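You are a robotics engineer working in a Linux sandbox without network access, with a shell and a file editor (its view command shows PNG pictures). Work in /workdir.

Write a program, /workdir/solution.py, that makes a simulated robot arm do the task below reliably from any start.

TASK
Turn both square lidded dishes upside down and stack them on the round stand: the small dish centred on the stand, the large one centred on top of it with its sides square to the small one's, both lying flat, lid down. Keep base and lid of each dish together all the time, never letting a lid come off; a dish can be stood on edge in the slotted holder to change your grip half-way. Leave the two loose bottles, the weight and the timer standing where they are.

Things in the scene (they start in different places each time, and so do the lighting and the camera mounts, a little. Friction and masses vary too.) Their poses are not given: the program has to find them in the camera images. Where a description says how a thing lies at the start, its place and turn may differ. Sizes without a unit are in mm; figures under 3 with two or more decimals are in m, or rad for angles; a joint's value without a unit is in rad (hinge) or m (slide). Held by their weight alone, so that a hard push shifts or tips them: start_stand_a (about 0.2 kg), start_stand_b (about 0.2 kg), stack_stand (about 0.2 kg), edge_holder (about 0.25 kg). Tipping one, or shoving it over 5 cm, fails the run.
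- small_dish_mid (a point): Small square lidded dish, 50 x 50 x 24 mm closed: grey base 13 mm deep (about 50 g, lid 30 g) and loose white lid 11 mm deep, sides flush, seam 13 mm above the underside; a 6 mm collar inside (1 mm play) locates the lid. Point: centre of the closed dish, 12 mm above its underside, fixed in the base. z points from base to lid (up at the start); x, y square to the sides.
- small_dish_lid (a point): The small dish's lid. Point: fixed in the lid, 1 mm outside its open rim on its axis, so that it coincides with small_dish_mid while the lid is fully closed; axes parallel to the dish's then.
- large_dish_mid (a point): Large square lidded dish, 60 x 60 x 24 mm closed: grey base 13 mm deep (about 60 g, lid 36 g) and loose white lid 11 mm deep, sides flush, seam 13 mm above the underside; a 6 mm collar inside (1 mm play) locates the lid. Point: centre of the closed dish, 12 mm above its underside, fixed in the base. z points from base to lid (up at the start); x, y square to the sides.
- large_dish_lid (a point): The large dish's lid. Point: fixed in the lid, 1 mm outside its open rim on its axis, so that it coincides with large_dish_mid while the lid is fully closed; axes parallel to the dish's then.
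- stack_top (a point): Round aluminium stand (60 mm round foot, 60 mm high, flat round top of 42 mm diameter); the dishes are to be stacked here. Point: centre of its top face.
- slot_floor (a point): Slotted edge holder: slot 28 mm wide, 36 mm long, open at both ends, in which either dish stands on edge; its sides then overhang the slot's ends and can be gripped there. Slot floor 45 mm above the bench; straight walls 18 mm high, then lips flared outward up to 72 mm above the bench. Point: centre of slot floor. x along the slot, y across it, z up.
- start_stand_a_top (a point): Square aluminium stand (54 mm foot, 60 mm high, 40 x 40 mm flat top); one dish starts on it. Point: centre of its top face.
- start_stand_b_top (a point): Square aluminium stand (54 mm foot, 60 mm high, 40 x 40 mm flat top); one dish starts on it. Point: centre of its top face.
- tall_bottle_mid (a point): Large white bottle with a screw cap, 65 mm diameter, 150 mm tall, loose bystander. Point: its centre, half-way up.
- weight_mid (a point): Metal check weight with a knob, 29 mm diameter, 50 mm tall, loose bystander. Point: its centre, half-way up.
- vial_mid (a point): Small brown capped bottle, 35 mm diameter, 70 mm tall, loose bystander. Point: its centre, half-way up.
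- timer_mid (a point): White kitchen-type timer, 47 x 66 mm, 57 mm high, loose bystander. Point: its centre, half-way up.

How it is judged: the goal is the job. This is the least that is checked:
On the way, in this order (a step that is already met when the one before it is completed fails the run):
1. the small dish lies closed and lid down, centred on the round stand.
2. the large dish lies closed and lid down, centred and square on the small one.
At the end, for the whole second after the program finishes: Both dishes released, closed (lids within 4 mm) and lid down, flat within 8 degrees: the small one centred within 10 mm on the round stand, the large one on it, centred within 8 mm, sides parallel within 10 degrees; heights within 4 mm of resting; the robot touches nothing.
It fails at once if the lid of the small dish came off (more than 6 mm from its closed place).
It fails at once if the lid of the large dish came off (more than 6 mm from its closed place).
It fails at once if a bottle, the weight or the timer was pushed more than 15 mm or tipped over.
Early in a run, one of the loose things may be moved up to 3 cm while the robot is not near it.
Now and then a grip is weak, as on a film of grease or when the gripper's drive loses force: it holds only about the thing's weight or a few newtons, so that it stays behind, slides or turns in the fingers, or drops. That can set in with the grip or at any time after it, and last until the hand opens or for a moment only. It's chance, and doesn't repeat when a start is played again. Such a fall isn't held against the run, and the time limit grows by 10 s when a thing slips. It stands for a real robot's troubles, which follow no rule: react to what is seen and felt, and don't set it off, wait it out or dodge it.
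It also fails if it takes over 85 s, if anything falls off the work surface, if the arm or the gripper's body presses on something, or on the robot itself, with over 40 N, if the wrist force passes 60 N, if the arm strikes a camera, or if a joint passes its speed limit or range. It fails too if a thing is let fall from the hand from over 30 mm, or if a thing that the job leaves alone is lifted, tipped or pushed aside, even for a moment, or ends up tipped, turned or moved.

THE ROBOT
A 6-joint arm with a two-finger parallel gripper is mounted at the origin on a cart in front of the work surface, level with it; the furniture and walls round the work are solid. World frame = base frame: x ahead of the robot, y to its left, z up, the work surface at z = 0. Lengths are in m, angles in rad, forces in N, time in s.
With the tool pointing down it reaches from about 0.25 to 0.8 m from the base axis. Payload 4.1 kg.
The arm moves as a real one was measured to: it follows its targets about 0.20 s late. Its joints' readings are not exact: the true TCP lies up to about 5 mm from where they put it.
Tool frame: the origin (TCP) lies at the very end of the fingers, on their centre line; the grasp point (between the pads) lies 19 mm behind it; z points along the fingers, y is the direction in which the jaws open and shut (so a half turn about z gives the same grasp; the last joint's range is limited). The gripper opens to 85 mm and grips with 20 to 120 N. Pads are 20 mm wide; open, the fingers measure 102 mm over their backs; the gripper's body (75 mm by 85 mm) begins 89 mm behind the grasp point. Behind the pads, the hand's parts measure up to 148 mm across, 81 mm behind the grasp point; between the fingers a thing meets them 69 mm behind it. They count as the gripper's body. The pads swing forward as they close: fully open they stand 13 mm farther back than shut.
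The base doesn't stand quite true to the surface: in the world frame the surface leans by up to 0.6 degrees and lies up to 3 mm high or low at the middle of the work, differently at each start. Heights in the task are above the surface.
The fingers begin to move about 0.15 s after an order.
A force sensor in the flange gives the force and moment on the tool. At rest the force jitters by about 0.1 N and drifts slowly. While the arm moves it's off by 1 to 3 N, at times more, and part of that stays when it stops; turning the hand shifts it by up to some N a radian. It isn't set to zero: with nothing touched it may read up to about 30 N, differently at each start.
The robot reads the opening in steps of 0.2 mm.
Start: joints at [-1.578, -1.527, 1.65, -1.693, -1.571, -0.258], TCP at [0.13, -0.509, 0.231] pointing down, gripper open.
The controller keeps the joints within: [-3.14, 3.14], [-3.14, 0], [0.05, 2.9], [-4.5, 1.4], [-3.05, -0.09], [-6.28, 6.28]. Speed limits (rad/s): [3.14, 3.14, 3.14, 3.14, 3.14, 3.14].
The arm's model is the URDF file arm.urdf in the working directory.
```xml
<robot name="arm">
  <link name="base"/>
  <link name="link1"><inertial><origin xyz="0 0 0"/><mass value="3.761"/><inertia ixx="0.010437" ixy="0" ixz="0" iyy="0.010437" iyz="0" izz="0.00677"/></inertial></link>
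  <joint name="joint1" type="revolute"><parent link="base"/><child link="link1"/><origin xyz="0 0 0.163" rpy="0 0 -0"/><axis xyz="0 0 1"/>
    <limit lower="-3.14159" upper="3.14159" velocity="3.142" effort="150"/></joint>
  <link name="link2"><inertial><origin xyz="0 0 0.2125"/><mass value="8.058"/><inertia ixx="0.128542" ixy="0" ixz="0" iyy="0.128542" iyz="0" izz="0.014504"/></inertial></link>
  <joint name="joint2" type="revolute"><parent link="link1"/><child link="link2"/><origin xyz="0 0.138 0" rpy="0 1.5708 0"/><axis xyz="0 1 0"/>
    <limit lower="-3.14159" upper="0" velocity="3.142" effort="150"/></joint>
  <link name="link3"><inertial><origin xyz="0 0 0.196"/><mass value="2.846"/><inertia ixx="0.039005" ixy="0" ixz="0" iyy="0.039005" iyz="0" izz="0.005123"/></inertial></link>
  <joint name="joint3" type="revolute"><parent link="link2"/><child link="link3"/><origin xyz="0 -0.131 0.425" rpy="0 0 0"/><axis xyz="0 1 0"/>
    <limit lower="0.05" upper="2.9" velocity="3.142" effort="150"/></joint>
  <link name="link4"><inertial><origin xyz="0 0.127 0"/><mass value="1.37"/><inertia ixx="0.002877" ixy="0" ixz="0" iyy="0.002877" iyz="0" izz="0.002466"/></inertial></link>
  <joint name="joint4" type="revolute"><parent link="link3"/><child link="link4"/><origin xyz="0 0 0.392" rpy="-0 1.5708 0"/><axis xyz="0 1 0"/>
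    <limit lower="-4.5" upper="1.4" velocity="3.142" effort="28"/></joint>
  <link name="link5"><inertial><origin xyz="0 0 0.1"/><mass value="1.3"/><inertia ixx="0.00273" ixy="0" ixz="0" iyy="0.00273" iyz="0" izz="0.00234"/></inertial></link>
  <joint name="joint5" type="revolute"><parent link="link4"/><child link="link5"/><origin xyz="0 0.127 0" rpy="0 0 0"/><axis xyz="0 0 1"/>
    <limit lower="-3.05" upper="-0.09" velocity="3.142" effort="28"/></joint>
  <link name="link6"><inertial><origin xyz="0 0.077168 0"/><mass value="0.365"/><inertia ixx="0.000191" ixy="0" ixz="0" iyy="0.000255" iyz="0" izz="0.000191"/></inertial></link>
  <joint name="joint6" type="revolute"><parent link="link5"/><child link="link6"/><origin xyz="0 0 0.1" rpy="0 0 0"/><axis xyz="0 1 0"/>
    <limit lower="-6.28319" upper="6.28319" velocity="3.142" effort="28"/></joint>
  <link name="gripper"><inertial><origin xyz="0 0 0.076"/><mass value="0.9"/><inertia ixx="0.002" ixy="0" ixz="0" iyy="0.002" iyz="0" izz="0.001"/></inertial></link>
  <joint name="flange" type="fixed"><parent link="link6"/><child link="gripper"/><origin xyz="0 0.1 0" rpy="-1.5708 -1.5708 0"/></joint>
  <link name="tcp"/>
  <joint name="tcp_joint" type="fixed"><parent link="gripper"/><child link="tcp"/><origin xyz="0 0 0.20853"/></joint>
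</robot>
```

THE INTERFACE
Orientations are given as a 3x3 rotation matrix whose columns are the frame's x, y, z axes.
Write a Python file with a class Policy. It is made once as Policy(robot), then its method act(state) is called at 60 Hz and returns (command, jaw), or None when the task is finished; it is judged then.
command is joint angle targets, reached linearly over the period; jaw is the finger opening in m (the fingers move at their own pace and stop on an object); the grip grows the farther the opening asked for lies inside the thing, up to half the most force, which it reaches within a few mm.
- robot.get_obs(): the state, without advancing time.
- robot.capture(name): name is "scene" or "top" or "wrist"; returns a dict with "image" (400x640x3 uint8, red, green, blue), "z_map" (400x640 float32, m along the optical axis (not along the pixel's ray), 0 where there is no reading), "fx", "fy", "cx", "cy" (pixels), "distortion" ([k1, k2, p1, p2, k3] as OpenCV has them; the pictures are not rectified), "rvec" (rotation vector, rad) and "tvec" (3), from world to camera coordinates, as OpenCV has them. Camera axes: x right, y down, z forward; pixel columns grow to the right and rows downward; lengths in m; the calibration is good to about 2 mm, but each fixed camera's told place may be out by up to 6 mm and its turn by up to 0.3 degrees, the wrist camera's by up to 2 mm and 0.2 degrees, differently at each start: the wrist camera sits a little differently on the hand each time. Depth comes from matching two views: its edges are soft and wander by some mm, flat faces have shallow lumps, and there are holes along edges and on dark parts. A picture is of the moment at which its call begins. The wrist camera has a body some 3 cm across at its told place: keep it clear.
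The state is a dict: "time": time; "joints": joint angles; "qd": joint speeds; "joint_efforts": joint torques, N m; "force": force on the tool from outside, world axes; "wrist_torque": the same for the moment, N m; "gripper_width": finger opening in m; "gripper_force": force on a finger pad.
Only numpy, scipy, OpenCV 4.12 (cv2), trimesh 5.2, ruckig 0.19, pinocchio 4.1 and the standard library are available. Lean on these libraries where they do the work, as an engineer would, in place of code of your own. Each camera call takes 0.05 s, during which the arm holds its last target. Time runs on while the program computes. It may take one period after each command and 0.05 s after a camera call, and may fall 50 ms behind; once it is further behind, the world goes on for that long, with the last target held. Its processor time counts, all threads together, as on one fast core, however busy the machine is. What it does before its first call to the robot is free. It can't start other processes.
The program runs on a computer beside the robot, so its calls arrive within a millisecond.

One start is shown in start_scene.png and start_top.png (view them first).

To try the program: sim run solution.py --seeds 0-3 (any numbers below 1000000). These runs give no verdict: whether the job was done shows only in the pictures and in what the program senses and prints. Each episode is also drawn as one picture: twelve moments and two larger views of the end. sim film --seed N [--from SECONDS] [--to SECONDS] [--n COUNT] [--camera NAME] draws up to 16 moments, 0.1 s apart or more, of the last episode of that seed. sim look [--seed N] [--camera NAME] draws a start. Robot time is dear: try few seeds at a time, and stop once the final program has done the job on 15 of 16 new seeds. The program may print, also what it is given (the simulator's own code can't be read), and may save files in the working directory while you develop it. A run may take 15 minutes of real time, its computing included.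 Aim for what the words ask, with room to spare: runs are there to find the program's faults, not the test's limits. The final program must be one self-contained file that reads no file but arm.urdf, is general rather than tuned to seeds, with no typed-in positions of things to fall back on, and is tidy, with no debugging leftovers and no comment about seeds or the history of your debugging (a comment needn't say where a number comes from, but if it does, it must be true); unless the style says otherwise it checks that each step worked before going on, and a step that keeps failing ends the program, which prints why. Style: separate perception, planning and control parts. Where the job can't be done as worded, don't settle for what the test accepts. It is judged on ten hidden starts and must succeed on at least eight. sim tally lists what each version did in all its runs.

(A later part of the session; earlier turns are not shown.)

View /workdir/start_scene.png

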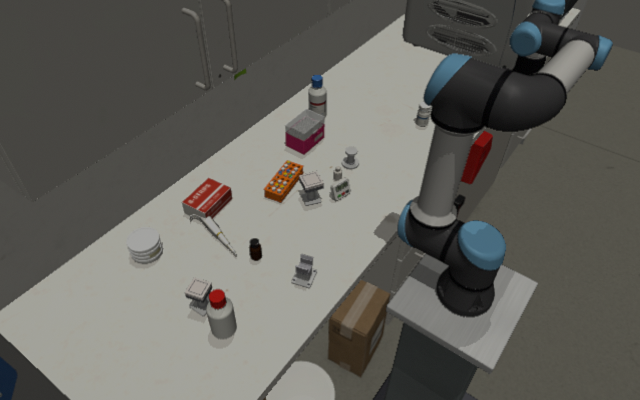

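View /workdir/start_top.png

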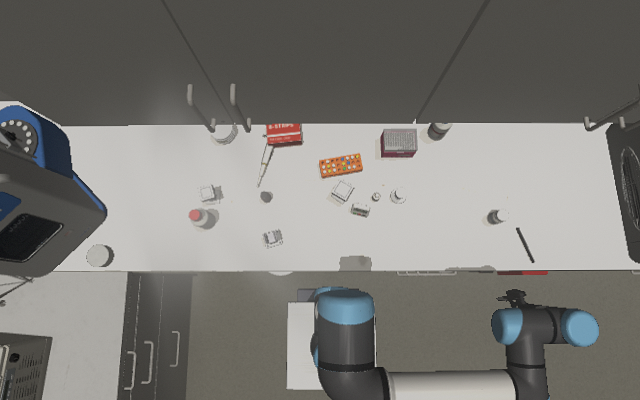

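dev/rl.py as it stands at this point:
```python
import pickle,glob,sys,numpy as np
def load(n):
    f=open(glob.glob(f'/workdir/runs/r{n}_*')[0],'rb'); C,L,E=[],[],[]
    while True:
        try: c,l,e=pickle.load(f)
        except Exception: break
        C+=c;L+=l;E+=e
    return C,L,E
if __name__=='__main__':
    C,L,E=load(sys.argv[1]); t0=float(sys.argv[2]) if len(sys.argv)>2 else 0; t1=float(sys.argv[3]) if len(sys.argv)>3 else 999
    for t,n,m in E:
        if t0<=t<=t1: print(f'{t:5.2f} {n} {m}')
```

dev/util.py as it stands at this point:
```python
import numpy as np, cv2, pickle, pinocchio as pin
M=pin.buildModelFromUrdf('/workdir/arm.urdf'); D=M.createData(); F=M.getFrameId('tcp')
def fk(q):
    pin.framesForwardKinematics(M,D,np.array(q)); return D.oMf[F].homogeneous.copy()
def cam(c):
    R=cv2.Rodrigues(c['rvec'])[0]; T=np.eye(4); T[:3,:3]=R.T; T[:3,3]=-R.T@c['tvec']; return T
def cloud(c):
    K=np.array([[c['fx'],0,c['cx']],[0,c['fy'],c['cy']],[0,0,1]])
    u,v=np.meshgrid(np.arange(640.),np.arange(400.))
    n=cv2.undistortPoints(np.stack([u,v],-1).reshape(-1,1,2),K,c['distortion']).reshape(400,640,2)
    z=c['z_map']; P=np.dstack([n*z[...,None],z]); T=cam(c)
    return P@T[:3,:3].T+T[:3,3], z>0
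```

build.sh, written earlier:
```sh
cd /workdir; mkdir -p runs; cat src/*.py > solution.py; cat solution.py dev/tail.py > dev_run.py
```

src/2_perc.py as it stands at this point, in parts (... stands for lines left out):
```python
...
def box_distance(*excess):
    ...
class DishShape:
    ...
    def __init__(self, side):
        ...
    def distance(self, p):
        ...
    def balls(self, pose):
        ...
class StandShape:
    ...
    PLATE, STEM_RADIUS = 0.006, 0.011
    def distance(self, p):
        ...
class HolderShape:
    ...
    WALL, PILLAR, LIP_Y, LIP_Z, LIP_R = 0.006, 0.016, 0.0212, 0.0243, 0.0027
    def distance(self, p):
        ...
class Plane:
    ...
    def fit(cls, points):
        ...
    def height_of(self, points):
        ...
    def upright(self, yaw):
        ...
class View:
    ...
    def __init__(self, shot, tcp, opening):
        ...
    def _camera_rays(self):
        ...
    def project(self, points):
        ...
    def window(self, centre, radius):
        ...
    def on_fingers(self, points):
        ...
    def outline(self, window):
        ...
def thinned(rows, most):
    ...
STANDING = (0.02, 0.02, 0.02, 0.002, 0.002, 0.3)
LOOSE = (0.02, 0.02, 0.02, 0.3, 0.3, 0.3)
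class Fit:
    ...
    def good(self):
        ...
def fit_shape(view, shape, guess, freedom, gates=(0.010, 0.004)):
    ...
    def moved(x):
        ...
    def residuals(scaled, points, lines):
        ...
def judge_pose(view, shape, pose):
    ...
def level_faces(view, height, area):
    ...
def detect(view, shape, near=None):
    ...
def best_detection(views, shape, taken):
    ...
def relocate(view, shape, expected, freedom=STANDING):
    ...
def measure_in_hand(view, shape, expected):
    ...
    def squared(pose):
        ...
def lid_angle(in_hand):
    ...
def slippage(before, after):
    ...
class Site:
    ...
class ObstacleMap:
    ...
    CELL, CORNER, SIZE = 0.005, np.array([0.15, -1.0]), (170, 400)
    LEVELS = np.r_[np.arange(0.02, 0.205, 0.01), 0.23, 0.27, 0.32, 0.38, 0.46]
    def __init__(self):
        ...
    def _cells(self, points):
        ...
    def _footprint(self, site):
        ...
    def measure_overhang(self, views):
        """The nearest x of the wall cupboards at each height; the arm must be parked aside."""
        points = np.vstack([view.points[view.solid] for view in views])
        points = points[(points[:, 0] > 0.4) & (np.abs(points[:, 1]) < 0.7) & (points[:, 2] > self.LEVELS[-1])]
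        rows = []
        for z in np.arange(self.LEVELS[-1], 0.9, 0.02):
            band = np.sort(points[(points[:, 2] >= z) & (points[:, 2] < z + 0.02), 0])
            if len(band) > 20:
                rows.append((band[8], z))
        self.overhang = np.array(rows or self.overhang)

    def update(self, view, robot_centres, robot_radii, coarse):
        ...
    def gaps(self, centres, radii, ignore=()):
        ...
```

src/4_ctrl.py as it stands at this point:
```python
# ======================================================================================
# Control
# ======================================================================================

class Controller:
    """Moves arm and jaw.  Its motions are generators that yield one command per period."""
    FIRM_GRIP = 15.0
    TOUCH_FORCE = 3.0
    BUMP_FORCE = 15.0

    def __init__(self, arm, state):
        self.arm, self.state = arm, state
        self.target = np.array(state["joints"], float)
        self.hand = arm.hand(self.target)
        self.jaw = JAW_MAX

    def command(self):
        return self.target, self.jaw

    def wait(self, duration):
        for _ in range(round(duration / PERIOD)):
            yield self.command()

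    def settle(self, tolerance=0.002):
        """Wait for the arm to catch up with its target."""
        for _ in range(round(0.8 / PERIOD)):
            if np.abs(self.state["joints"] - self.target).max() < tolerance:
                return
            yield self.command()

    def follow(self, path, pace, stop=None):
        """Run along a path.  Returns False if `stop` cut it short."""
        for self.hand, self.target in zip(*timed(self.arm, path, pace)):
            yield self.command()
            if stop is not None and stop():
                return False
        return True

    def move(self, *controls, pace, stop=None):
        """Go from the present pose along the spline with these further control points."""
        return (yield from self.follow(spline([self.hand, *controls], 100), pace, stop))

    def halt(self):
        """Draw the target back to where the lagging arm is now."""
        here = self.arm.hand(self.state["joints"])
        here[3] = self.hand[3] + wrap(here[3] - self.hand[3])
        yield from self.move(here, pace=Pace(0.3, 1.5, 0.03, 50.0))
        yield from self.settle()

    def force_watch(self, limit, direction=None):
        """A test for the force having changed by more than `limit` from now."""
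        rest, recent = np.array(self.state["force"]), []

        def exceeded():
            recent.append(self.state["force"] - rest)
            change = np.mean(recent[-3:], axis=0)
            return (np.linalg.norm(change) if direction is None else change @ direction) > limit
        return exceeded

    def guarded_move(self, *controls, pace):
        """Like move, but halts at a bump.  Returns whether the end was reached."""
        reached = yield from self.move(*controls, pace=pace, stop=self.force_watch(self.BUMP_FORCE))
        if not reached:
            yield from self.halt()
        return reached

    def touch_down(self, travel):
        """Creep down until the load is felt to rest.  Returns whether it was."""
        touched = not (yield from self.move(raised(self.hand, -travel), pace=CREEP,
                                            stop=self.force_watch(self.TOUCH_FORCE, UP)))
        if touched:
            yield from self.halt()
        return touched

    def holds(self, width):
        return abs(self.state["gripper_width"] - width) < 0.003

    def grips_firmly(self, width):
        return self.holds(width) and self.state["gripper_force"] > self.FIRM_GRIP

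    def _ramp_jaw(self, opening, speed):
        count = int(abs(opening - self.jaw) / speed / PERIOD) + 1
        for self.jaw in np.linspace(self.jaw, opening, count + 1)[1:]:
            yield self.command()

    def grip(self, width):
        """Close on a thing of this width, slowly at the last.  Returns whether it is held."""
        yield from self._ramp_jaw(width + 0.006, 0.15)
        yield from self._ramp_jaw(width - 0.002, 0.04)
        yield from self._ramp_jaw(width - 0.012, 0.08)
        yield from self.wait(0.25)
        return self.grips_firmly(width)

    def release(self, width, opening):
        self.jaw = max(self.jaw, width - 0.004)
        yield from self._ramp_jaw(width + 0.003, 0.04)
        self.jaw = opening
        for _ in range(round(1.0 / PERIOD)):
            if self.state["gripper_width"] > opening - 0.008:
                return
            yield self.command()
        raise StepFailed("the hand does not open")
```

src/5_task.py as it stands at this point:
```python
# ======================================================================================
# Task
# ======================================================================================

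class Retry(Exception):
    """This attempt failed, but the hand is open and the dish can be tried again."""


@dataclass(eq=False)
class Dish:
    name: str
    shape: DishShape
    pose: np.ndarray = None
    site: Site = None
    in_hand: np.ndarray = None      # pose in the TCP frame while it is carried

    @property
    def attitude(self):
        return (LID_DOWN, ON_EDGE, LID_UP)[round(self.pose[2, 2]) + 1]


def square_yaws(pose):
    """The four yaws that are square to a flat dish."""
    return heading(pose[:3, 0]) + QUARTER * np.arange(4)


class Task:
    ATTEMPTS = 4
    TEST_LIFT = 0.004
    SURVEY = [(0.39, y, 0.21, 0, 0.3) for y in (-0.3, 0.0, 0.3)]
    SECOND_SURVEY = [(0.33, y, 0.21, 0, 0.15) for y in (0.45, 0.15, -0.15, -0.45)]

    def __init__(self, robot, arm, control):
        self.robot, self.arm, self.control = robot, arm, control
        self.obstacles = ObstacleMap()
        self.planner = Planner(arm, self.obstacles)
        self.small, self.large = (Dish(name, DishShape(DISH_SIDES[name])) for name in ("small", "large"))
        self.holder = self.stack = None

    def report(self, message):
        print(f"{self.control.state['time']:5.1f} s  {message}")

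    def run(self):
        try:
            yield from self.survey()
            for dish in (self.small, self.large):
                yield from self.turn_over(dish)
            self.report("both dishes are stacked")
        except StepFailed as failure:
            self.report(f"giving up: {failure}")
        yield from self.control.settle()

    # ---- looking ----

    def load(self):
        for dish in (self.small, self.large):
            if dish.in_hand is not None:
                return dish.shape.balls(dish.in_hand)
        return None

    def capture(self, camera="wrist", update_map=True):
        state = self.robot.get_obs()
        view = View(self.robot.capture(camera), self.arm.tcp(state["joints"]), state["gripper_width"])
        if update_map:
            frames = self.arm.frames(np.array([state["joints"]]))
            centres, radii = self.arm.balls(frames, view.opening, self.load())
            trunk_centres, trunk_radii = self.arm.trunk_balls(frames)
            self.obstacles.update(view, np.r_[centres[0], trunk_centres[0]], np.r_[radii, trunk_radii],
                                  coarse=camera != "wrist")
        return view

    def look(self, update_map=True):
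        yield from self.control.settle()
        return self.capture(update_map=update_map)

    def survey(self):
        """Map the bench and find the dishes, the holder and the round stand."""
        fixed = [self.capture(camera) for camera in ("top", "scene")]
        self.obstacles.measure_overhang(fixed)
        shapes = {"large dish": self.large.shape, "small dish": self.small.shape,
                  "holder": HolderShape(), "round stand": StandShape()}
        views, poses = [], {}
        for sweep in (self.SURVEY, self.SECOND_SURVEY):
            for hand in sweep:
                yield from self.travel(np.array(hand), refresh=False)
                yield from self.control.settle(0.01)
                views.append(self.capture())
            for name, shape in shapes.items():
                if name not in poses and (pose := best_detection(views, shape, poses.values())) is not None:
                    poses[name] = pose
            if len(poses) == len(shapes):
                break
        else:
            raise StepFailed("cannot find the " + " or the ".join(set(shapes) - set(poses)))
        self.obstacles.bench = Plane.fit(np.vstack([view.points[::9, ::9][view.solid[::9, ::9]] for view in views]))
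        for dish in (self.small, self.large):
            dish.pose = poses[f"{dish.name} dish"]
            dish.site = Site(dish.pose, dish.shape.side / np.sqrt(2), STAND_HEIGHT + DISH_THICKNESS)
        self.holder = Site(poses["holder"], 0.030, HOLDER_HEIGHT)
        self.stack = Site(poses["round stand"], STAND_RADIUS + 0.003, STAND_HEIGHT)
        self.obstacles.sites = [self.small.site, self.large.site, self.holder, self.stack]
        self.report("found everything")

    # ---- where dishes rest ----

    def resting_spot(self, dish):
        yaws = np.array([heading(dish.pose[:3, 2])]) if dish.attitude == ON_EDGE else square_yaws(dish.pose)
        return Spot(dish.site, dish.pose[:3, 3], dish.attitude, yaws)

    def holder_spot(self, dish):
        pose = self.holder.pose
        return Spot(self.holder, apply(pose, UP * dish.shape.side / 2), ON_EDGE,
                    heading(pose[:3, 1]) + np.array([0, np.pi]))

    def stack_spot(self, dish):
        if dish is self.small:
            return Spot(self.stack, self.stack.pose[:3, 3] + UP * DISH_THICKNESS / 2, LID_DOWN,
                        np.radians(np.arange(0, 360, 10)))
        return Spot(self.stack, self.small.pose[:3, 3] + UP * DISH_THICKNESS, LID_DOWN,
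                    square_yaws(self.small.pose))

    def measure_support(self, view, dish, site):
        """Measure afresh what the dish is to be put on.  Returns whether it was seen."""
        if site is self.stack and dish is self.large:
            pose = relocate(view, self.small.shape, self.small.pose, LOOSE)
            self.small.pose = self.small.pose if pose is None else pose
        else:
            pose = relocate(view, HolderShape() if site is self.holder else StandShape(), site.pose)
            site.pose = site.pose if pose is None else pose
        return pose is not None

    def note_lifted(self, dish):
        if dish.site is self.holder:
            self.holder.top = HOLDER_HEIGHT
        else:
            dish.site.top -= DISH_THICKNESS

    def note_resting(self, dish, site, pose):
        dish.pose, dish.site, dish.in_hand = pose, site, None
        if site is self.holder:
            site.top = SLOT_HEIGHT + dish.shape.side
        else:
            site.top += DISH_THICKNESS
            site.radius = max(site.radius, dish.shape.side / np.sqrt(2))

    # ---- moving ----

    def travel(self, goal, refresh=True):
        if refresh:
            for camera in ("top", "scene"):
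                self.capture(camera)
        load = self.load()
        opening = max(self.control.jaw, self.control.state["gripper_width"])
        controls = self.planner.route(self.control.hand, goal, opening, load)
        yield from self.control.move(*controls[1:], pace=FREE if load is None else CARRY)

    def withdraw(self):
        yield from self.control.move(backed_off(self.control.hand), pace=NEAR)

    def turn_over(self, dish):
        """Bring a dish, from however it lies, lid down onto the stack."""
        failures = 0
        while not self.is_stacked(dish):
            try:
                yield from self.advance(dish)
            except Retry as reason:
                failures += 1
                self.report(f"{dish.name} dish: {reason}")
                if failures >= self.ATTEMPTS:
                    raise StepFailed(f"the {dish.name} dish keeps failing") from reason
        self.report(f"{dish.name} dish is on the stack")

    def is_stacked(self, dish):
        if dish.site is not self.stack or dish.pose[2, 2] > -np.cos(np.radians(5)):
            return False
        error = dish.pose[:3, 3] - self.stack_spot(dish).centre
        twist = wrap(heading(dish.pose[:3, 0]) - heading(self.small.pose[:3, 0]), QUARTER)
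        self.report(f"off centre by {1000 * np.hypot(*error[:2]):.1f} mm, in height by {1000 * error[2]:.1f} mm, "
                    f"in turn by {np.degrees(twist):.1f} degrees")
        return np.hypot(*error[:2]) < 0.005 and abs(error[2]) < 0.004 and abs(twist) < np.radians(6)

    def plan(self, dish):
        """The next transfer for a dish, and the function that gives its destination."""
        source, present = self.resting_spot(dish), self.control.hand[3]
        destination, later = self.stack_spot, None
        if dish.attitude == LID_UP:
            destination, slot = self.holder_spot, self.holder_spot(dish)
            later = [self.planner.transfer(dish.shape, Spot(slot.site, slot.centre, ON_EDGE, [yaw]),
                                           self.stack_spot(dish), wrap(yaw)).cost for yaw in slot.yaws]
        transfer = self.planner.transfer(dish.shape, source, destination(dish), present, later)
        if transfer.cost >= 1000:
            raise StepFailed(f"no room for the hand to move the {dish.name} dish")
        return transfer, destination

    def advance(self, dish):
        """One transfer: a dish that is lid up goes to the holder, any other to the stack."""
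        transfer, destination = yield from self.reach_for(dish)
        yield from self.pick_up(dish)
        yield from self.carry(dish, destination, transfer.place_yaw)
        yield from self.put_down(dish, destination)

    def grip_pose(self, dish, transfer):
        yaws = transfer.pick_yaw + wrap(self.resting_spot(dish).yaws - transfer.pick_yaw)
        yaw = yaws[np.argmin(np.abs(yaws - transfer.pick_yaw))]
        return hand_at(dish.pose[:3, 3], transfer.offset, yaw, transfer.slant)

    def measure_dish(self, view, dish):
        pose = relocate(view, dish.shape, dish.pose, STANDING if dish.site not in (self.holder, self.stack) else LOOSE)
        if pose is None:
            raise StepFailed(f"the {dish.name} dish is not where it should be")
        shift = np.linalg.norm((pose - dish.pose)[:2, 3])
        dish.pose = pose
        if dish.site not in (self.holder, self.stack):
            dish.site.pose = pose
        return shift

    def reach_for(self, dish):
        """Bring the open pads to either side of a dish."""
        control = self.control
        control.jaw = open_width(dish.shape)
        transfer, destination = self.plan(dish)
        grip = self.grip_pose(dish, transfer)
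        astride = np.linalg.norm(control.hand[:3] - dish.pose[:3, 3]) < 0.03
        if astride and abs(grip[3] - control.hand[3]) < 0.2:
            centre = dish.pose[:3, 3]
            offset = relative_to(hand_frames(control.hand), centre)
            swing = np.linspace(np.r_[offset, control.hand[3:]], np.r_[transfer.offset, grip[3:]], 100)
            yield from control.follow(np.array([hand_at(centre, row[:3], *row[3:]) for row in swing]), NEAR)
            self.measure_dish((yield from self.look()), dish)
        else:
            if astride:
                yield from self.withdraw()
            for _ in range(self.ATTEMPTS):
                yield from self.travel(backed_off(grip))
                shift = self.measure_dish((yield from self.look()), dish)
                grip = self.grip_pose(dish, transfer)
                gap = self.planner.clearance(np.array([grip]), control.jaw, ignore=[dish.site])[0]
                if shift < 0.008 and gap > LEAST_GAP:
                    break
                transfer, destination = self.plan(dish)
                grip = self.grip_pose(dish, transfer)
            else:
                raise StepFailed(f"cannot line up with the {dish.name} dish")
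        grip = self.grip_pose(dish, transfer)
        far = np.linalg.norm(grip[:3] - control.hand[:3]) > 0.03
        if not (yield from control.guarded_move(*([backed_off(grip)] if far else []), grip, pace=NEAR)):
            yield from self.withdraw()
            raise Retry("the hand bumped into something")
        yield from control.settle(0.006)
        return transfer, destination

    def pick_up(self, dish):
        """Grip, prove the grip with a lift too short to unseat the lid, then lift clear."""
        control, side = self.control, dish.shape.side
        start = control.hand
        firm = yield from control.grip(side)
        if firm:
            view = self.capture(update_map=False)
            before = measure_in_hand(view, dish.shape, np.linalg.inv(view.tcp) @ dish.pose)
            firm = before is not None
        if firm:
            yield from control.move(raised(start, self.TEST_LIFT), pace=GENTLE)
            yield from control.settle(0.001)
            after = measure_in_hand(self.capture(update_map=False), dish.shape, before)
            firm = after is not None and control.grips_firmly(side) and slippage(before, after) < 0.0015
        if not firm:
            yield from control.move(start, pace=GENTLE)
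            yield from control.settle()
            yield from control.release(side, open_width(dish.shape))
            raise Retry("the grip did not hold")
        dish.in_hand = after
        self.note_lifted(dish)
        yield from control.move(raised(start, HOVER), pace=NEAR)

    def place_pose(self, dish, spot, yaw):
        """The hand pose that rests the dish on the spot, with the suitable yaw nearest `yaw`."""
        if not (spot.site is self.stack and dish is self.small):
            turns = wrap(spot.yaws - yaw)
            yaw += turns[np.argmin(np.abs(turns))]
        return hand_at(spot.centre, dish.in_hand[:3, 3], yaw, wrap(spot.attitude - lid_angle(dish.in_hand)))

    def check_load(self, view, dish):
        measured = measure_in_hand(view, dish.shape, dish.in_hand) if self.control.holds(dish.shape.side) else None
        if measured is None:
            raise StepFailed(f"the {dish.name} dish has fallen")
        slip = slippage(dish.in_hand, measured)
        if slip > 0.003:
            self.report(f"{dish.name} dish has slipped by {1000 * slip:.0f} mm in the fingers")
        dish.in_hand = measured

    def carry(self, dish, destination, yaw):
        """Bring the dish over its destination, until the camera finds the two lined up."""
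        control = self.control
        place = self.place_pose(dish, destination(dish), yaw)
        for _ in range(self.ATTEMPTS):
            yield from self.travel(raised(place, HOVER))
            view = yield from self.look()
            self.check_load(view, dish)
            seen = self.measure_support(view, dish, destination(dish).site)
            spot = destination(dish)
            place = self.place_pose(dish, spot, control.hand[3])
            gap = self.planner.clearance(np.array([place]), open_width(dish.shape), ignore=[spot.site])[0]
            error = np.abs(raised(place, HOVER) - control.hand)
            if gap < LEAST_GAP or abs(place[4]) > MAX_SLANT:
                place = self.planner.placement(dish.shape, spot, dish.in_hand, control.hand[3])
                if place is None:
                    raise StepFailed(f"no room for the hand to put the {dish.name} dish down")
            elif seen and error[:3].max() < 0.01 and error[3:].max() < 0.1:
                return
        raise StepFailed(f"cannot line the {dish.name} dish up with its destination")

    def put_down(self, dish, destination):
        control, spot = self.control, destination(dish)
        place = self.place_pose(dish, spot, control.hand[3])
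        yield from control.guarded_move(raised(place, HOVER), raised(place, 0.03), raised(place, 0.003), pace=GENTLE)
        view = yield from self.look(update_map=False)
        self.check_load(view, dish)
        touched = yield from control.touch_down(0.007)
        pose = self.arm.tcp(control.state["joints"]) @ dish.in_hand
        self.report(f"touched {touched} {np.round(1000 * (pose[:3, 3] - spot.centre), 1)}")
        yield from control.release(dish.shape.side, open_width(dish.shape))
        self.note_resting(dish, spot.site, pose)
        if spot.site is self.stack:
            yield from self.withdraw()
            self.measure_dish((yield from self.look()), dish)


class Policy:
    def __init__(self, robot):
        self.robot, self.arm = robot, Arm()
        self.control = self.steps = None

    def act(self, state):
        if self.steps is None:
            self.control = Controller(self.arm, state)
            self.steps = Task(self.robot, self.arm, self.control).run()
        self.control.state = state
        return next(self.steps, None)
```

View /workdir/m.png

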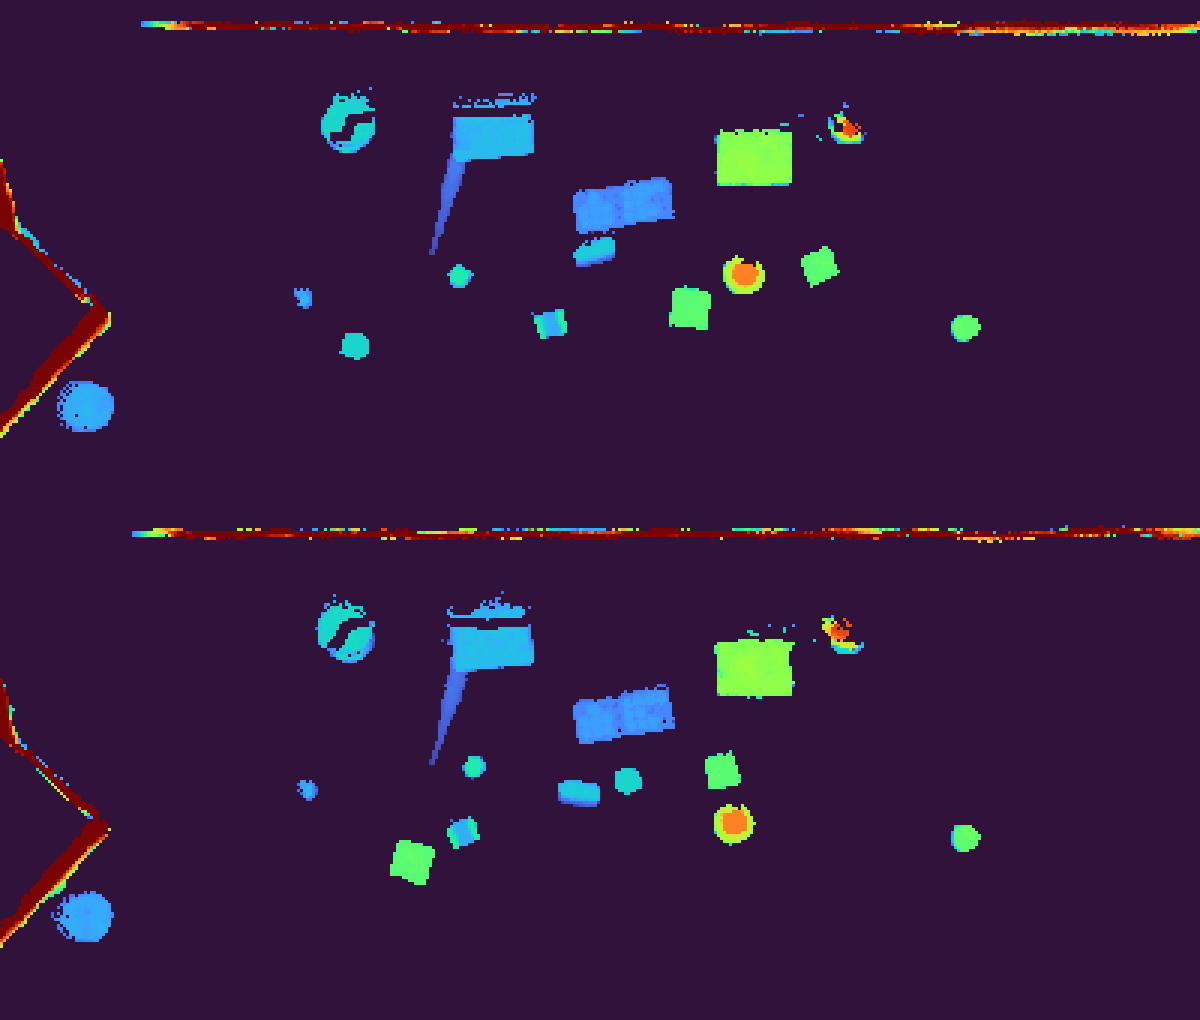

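```bash
cd /workdir; sed -i 's/rows.append((band\[8\], z))/rows.append((band[8], z - 0.015))/' src/2_perc.py; sh dev/build.sh; sim run dev_run.py --seeds 0; python3 dev/rl.py 0 5
```

```text
seed 0: ran (15.64 s, 0.69 s of it while the program computed)
  peaks (forces smoothed over 0.04 s; joint_speed as a share of its limit): {'wrist_N': 5.27, 'joint_speed': 0.51}
  printed:
    log /workdir/runs/r0_1282.pkl
      4.4 s  found everything
      9.7 s  small dish: the grip did not hold
     11.3 s  small dish: the grip did not hold
     12.8 s  small dish: the grip did not hold
     14.3 s  small dish: the grip did not hold
     14.3 s  giving up: the small dish keeps failing
seed 0 drawn, picture: /workdir/pics/film_5_0.png
1 run
 7.41 fit_shape DishShape 0.05 p [ 557.2 -368.4   69.9] d [-0.6 -2.4  0.9] rot [-0.   0.   0.1] ag 1.00 seen 1.00
 9.72 plan Transfer(cost=np.float64(0.9019258340212964), pick_yaw=np.float64(0.42480248572583656), slant=np.float64(0.7853981633974483), offset=array([-0.00681802, -0.        , -0.01336053]), place_yaw=np.float64(1.8324346602266641))
 9.82 fit_shape DishShape 0.05 p [ 557.4 -369.3   69.9] d [ 0.2 -0.9  0. ] rot [-0.   0.  -0.6] ag 1.00 seen 1.00
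11.33 plan Transfer(cost=np.float64(0.9084283518593251), pick_yaw=np.float64(0.4139649559957883), slant=np.float64(0.7853981633974483), offset=array([-0.00681802, -0.        , -0.01336053]), place_yaw=np.float64(1.8324346602266637))
11.44 fit_shape DishShape 0.05 p [ 557.7 -370.2   69.9] d [ 0.3 -0.8  0. ] rot [-0.  -0.   0.1] ag 1.00 seen 1.00
12.82 plan Transfer(cost=np.float64(0.9074852166099864), pick_yaw=np.float64(0.41553684807802016), slant=np.float64(0.7853981633974483), offset=array([-0.00681802, -0.        , -0.01336053]), place_yaw=np.float64(1.8324346602266641))
12.93 fit_shape DishShape 0.05 p [ 558.2 -370.9   69.9] d [ 0.5 -0.7 -0. ] rot [ 0.   0.  -0.3] ag 1.00 seen 1.00
```

```bash
cd /workdir; cat > dev/st.py <<'E'
import sys; sys.path[:0]=['dev','.']
from rl import *; from util import fk
np.set_printoptions(precision=1,suppress=True,linewidth=200)
C,L,E=load(sys.argv[1]); t0,t1=map(float,sys.argv[2:4]); k=int(sys.argv[4]) if len(sys.argv)>4 else 3
for s,o in [x for x in L if t0<=x[0]['time']<=t1 and x[1]][::k]:
    print(f"{s['time']:.2f} cmd {fk(o[0])[:3,3]*1e3} is {fk(s['joints'])[:3,3]*1e3} F {s['force']} jaw {o[1]*1e3:.1f} w {s['gripper_width']*1e3:.1f} gf {s['gripper_force']:.1f}")
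E
python3 dev/st.py 0 7.4 10.2 3
```

```text
7.41 cmd [ 535.3 -376.2  121.3] is [ 534.9 -375.7  121.3] F [  0.2   5.6 -18.2] jaw 72.0 w 72.0 gf 0.0
7.51 cmd [ 535.3 -376.2  121.3] is [ 535.2 -376.   121.3] F [  0.4   5.8 -18.5] jaw 72.0 w 72.0 gf 0.0
7.56 cmd [ 535.4 -376.4  121.2] is [ 535.2 -376.1  121.3] F [  0.7   5.6 -18.4] jaw 72.0 w 72.0 gf 0.0
7.61 cmd [ 535.8 -376.5  120.5] is [ 535.3 -376.1  121.3] F [  0.6   5.7 -18.4] jaw 72.0 w 72.0 gf 0.0
7.66 cmd [ 537.2 -376.2  118.3] is [ 535.3 -376.2  121.2] F [  0.5   5.8 -18.3] jaw 72.0 w 72.0 gf 0.0
7.71 cmd [ 539.6 -375.5  114.4] is [ 535.5 -376.3  121. ] F [  0.3   5.9 -18.1] jaw 72.0 w 72.0 gf 0.0
7.76 cmd [ 542.4 -374.5  109.9] is [ 536.  -376.3  120.2] F [  0.2   5.9 -17.6] jaw 72.0 w 72.0 gf 0.0
7.81 cmd [ 545.3 -373.3  105.2] is [ 537.1 -376.2  118.6] F [  0.5   5.7 -17.8] jaw 72.0 w 72.0 gf 0.0
7.86 cmd [ 548.3 -372.1  100.4] is [ 538.7 -375.8  115.9] F [  0.7   5.3 -16.9] jaw 72.0 w 72.0 gf 0.0
7.91 cmd [ 551.3 -370.8   95.5] is [ 540.8 -375.1  112.6] F [  0.1   6.3 -16.9] jaw 72.0 w 72.0 gf 0.0
7.96 cmd [ 554.4 -369.5   90.6] is [ 543.2 -374.3  108.8] F [ -0.    5.4 -17.7] jaw 72.0 w 72.0 gf 0.0
8.01 cmd [ 557.4 -368.2   85.7] is [ 545.8 -373.2  104.5] F [ -0.1   4.8 -17.9] jaw 72.0 w 72.0 gf 0.0
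8.06 cmd [ 560.4 -366.9   80.9] is [ 548.6 -372.1  100. ] F [  0.5   5.7 -18.3] jaw 72.0 w 72.0 gf 0.0
8.11 cmd [ 563.5 -365.5   76. ] is [ 551.5 -370.9   95.4] F [  0.3   5.2 -17.3] jaw 72.0 w 72.0 gf 0.0
8.16 cmd [ 566.3 -364.3   71.5] is [ 554.4 -369.7   90.6] F [ -0.3   5.1 -17.9] jaw 72.0 w 72.0 gf 0.0
8.21 cmd [ 568.4 -363.3   68.2] is [ 557.4 -368.4   85.9] F [ -0.7   5.9 -17.2] jaw 72.0 w 72.0 gf 0.0
8.26 cmd [ 569.6 -362.8   66.1] is [ 560.3 -367.1   81.1] F [  1.2   4.9 -18.1] jaw 72.0 w 72.0 gf 0.0
8.31 cmd [ 570.1 -362.5   65.3] is [ 562.9 -365.8   76.8] F [  0.4   5.  -18.1] jaw 72.0 w 72.0 gf 0.0
8.36 cmd [ 570.2 -362.5   65.2] is [ 565.2 -364.8   73.1] F [  0.4   4.2 -18.2] jaw 72.0 w 72.0 gf 0.0
8.41 cmd [ 570.2 -362.5   65.2] is [ 566.9 -363.9   70.3] F [  0.4   5.3 -18.1] jaw 72.0 w 72.0 gf 0.0
8.46 cmd [ 570.2 -362.5   65.2] is [ 568.1 -363.4   68.4] F [  0.4   5.5 -18. ] jaw 72.0 w 72.0 gf 0.0
8.51 cmd [ 570.2 -362.5   65.2] is [ 568.9 -363.    67.2] F [  0.6   6.  -18.2] jaw 72.0 w 72.0 gf 0.0
8.56 cmd [ 570.2 -362.5   65.2] is [ 569.4 -362.8   66.4] F [  0.6   5.4 -17.9] jaw 67.4 w 72.0 gf 0.0
8.61 cmd [ 570.2 -362.5   65.2] is [ 569.7 -362.7   65.9] F [  0.4   5.1 -18.2] jaw 60.6 w 72.0 gf 0.0
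8.66 cmd [ 570.2 -362.5   65.2] is [ 569.9 -362.6   65.7] F [  0.4   5.  -18.2] jaw 55.4 w 72.0 gf 0.0
8.71 cmd [ 570.2 -362.5   65.2] is [ 570.  -362.5   65.5] F [  0.5   5.1 -17.9] jaw 53.5 w 70.8 gf 0.0
8.76 cmd [ 570.2 -362.5   65.2] is [ 570.1 -362.5   65.4] F [  0.7   5.5 -18. ] jaw 51.7 w 64.2 gf 0.0
8.81 cmd [ 570.2 -362.5   65.2] is [ 570.1 -362.6   65.3] F [  0.5   5.3 -18. ] jaw 49.8 w 57.3 gf 0.0
8.86 cmd [ 570.2 -362.5   65.2] is [ 570.1 -362.5   65.3] F [  0.4   5.3 -18.1] jaw 48.0 w 54.4 gf 0.0
8.91 cmd [ 570.2 -362.5   65.2] is [ 570.2 -362.5   65.3] F [  0.4   5.2 -17.9] jaw 44.3 w 52.7 gf 0.0
8.96 cmd [ 570.2 -362.5   65.2] is [ 570.2 -362.5   65.3] F [  0.4   5.3 -17.9] jaw 40.5 w 50.7 gf 0.0
9.01 cmd [ 570.2 -362.5   65.2] is [ 570.2 -362.6   65.4] F [ -0.3   5.4 -15. ] jaw 38.0 w 49.2 gf 17.1
9.06 cmd [ 570.2 -362.5   65.2] is [ 570.4 -362.7   65.7] F [ -1.3   5.2 -11.6] jaw 38.0 w 47.0 gf 58.7
9.11 cmd [ 570.2 -362.5   65.2] is [ 570.4 -362.8   65.8] F [ -0.7   5.1 -13.2] jaw 38.0 w 46.8 gf 61.3
9.16 cmd [ 570.2 -362.5   65.2] is [ 570.4 -362.7   65.8] F [ -0.5   5.3 -13.3] jaw 38.0 w 46.8 gf 61.3
9.21 cmd [ 570.2 -362.5   65.2] is [ 570.4 -362.7   65.8] F [ -0.8   5.1 -13.3] jaw 38.0 w 46.8 gf 61.3
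9.26 cmd [ 570.2 -362.5   65.2] is [ 570.4 -362.7   65.8] F [ -0.7   5.2 -13.3] jaw 38.0 w 46.8 gf 61.3
9.31 cmd [ 570.2 -362.5   65.2] is [ 570.4 -362.7   65.8] F [ -0.6   5.1 -13.3] jaw 47.3 w 46.8 gf 61.3
9.36 cmd [ 570.2 -362.5   65.2] is [ 570.4 -362.7   65.8] F [ -0.7   5.3 -13.4] jaw 49.2 w 46.8 gf 61.3
9.41 cmd [ 570.2 -362.5   65.2] is [ 570.4 -362.7   65.8] F [ -0.7   5.3 -13.3] jaw 51.1 w 46.8 gf 61.3
9.46 cmd [ 570.2 -362.5   65.2] is [ 570.4 -362.7   65.8] F [ -0.6   5.3 -13.3] jaw 53.0 w 46.8 gf 61.3
9.51 cmd [ 570.2 -362.5   65.2] is [ 570.3 -362.7   65.6] F [  0.5   5.4 -17.4] jaw 72.0 w 48.3 gf 32.7
9.56 cmd [ 570.2 -362.5   65.2] is [ 570.2 -362.5   65.3] F [  0.5   5.5 -18.4] jaw 72.0 w 50.2 gf 0.5
9.61 cmd [ 570.2 -362.5   65.2] is [ 570.1 -362.6   65.3] F [  0.4   5.2 -18. ] jaw 72.0 w 52.2 gf 0.0
9.66 cmd [ 570.2 -362.5   65.2] is [ 570.2 -362.5   65.3] F [  0.2   5.1 -18. ] jaw 72.0 w 56.6 gf 0.0
9.71 cmd [ 570.2 -362.5   65.2] is [ 570.2 -362.5   65.2] F [  0.2   5.3 -18. ] jaw 72.0 w 63.9 gf 0.0
9.82 cmd [ 570.2 -362.5   65.2] is [ 570.2 -362.5   65.2] F [  0.3   5.3 -18.1] jaw 72.0 w 72.0 gf 0.0
9.92 cmd [ 570.3 -362.9   65.3] is [ 570.2 -362.5   65.2] F [  0.2   5.3 -18. ] jaw 72.0 w 72.0 gf 0.0
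9.97 cmd [ 570.4 -363.5   65.3] is [ 570.2 -362.6   65.2] F [  0.    5.2 -18.3] jaw 72.0 w 72.0 gf 0.0
10.02 cmd [ 570.5 -363.6   65.3] is [ 570.2 -362.7   65.3] F [ -0.    5.3 -18.2] jaw 72.0 w 72.0 gf 0.0
10.07 cmd [ 570.5 -363.6   65.3] is [ 570.3 -362.9   65.3] F [  0.3   5.4 -18.1] jaw 72.0 w 72.0 gf 0.0
10.12 cmd [ 570.5 -363.6   65.3] is [ 570.3 -363.1   65.3] F [  0.7   5.4 -18.1] jaw 72.0 w 72.0 gf 0.0
10.17 cmd [ 570.5 -363.6   65.3] is [ 570.4 -363.3   65.3] F [  0.2   5.8 -18. ] jaw 67.4 w 72.0 gf 0.0
```

```bash
cd /workdir; python3 - <<'E'
def sub(p,a,b):
    s=open(p).read(); assert a in s,a; open(p,'w').write(s.replace(a,b))
sub('src/4_ctrl.py','''        return abs(self.state["gripper_width"] - width) < 0.003''','''        """Whether the opening suits a thing of this width; the fingers give by some mm."""
        return -0.0065 < self.state["gripper_width"] - width < 0.0015''')
sub('src/4_ctrl.py',"self.jaw = max(self.jaw, width - 0.004)","self.jaw = max(self.jaw, width - 0.006)")
sub('src/5_task.py',"        self.holder = self.stack = None\n","        self.holder = self.stack = None\n        self.jaw_centre = np.zeros(3)       # where the wrist camera sees the middle of the jaw\n")
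sub('src/5_task.py',"transfer.offset, yaw, transfer.slant)","transfer.offset + self.jaw_centre, yaw, transfer.slant)")
sub('src/5_task.py',"np.r_[transfer.offset, grip[3:]]","np.r_[transfer.offset + self.jaw_centre, grip[3:]]")
sub('src/5_task.py',"        dish.in_hand = after\n","        dish.in_hand = after\n        self.jaw_centre[1] = np.clip(after[1, 3], -0.003, 0.003)\n")
E
sh dev/build.sh; sim run dev_run.py --seeds 0; python3 dev/rl.py 1 5
```

```text
seed 0: ran (19.57 s, 0.62 s of it while the program computed)
  peaks (forces smoothed over 0.04 s; joint_speed as a share of its limit): {'wrist_N': 25.67, 'joint_speed': 0.51}
  printed:
    log /workdir/runs/r1_1343.pkl
      4.4 s  found everything
     11.4 s  small dish: the grip did not hold
     18.2 s  giving up: the small dish has fallen
seed 0 drawn, picture: /workdir/pics/film_6_0.png
1 run
 7.42 fit_shape DishShape 0.05 p [ 557.  -368.2   69.9] d [-0.7 -2.   0.8] rot [-0.  -0.  -0.1] ag 1.00 seen 1.00
 9.27 fit_shape DishShape 0.05 p [ 558.1 -368.9   69.9] d [ 1.  -0.7  0. ] rot [-0.  -0.3 -0.6] ag 0.99 seen 0.99
 9.27 measure_in_hand [ -6.7   0.8 -12.7] 135.5
 9.80 fit_shape DishShape 0.05 p [ 557.7 -368.5   70.6] d [-0.1  0.3 -2.4] rot [-0.5 -0.3 -0.9] ag 0.99 seen 0.99
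 9.80 measure_in_hand [ -8.4   0.6 -11. ] 135.6
11.42 plan Transfer(cost=np.float64(0.9058688210971485), pick_yaw=np.float64(0.41921967253819226), slant=np.float64(0.7853981633974483), offset=array([-0.00681802, -0.        , -0.01336053]), place_yaw=np.float64(1.8373905600166056))
11.51 fit_shape DishShape 0.05 p [ 558.1 -369.4   70. ] d [ 1.1 -1.2  0.1] rot [-0.  -0.  -0.5] ag 1.00 seen 1.00
12.54 fit_shape DishShape 0.05 p [ 559.1 -370.    69.8] d [ 1.  -0.6 -0.1] rot [ 0.  -0.2 -0.9] ag 0.99 seen 1.00
12.54 measure_in_hand [ -6.9   0.7 -12.5] 135.4
13.07 fit_shape DishShape 0.05 p [ 558.9 -370.    72.8] d [ 0.  -0.2  0. ] rot [ 0.1 -0.1  0. ] ag 0.99 seen 0.99
13.07 measure_in_hand [ -6.9   0.9 -12.6] 135.6
13.72 route to [ 0.459  0.078  0.102  1.837 -0.795] zmax 0.222 gap 11 at 49 cpu 0.05
16.82 fit_shape DishShape 0.05 p [458.4  82.6 115.6] d [-0.1  0.1 -0.2] rot [ 0.2 -0.6  0.1] ag 0.99 seen 1.00
16.82 measure_in_hand [ -6.7   0.8 -12.5] 135.6
16.82 fit_shape HolderShape  p [460.2  79.6  46.7] d [ 2.2 -3.2  1.1] rot [-0.3 -0.1  0.4] ag 1.00 seen 0.96
18.22 fit_shape DishShape 0.05 p [459.1  81.3  75.9] d [-1.7  1.8  0.7] rot [ 9.2 -0.5  0.1] ag 0.59 seen 0.99
18.22 fit_shape DishShape 0.05 p [459.1  81.3  75.9] d [-1.7  1.8  0.7] rot [ 9.2 -0.5  0.1] ag 0.59 seen 0.99
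18.22 fit_shape DishShape 0.05 p [459.   82.4  72.8] d [ 0.1 -3.8  4.8] rot [-7.3 -7.1  0. ] ag 0.59 seen 0.98
18.22 fit_shape DishShape 0.05 p [446.  103.   76.2] d [-7.2 -3.7  1.3] rot [-8.2  0.6  0.6] ag 0.43 seen 0.99
18.22 fit_shape DishShape 0.05 p [459.8  86.9  53. ] d [ 0.8  0.8 -0.9] rot [ -5.2 -14.9   2. ] ag 0.68 seen 0.98
18.22 measure_in_hand None
```

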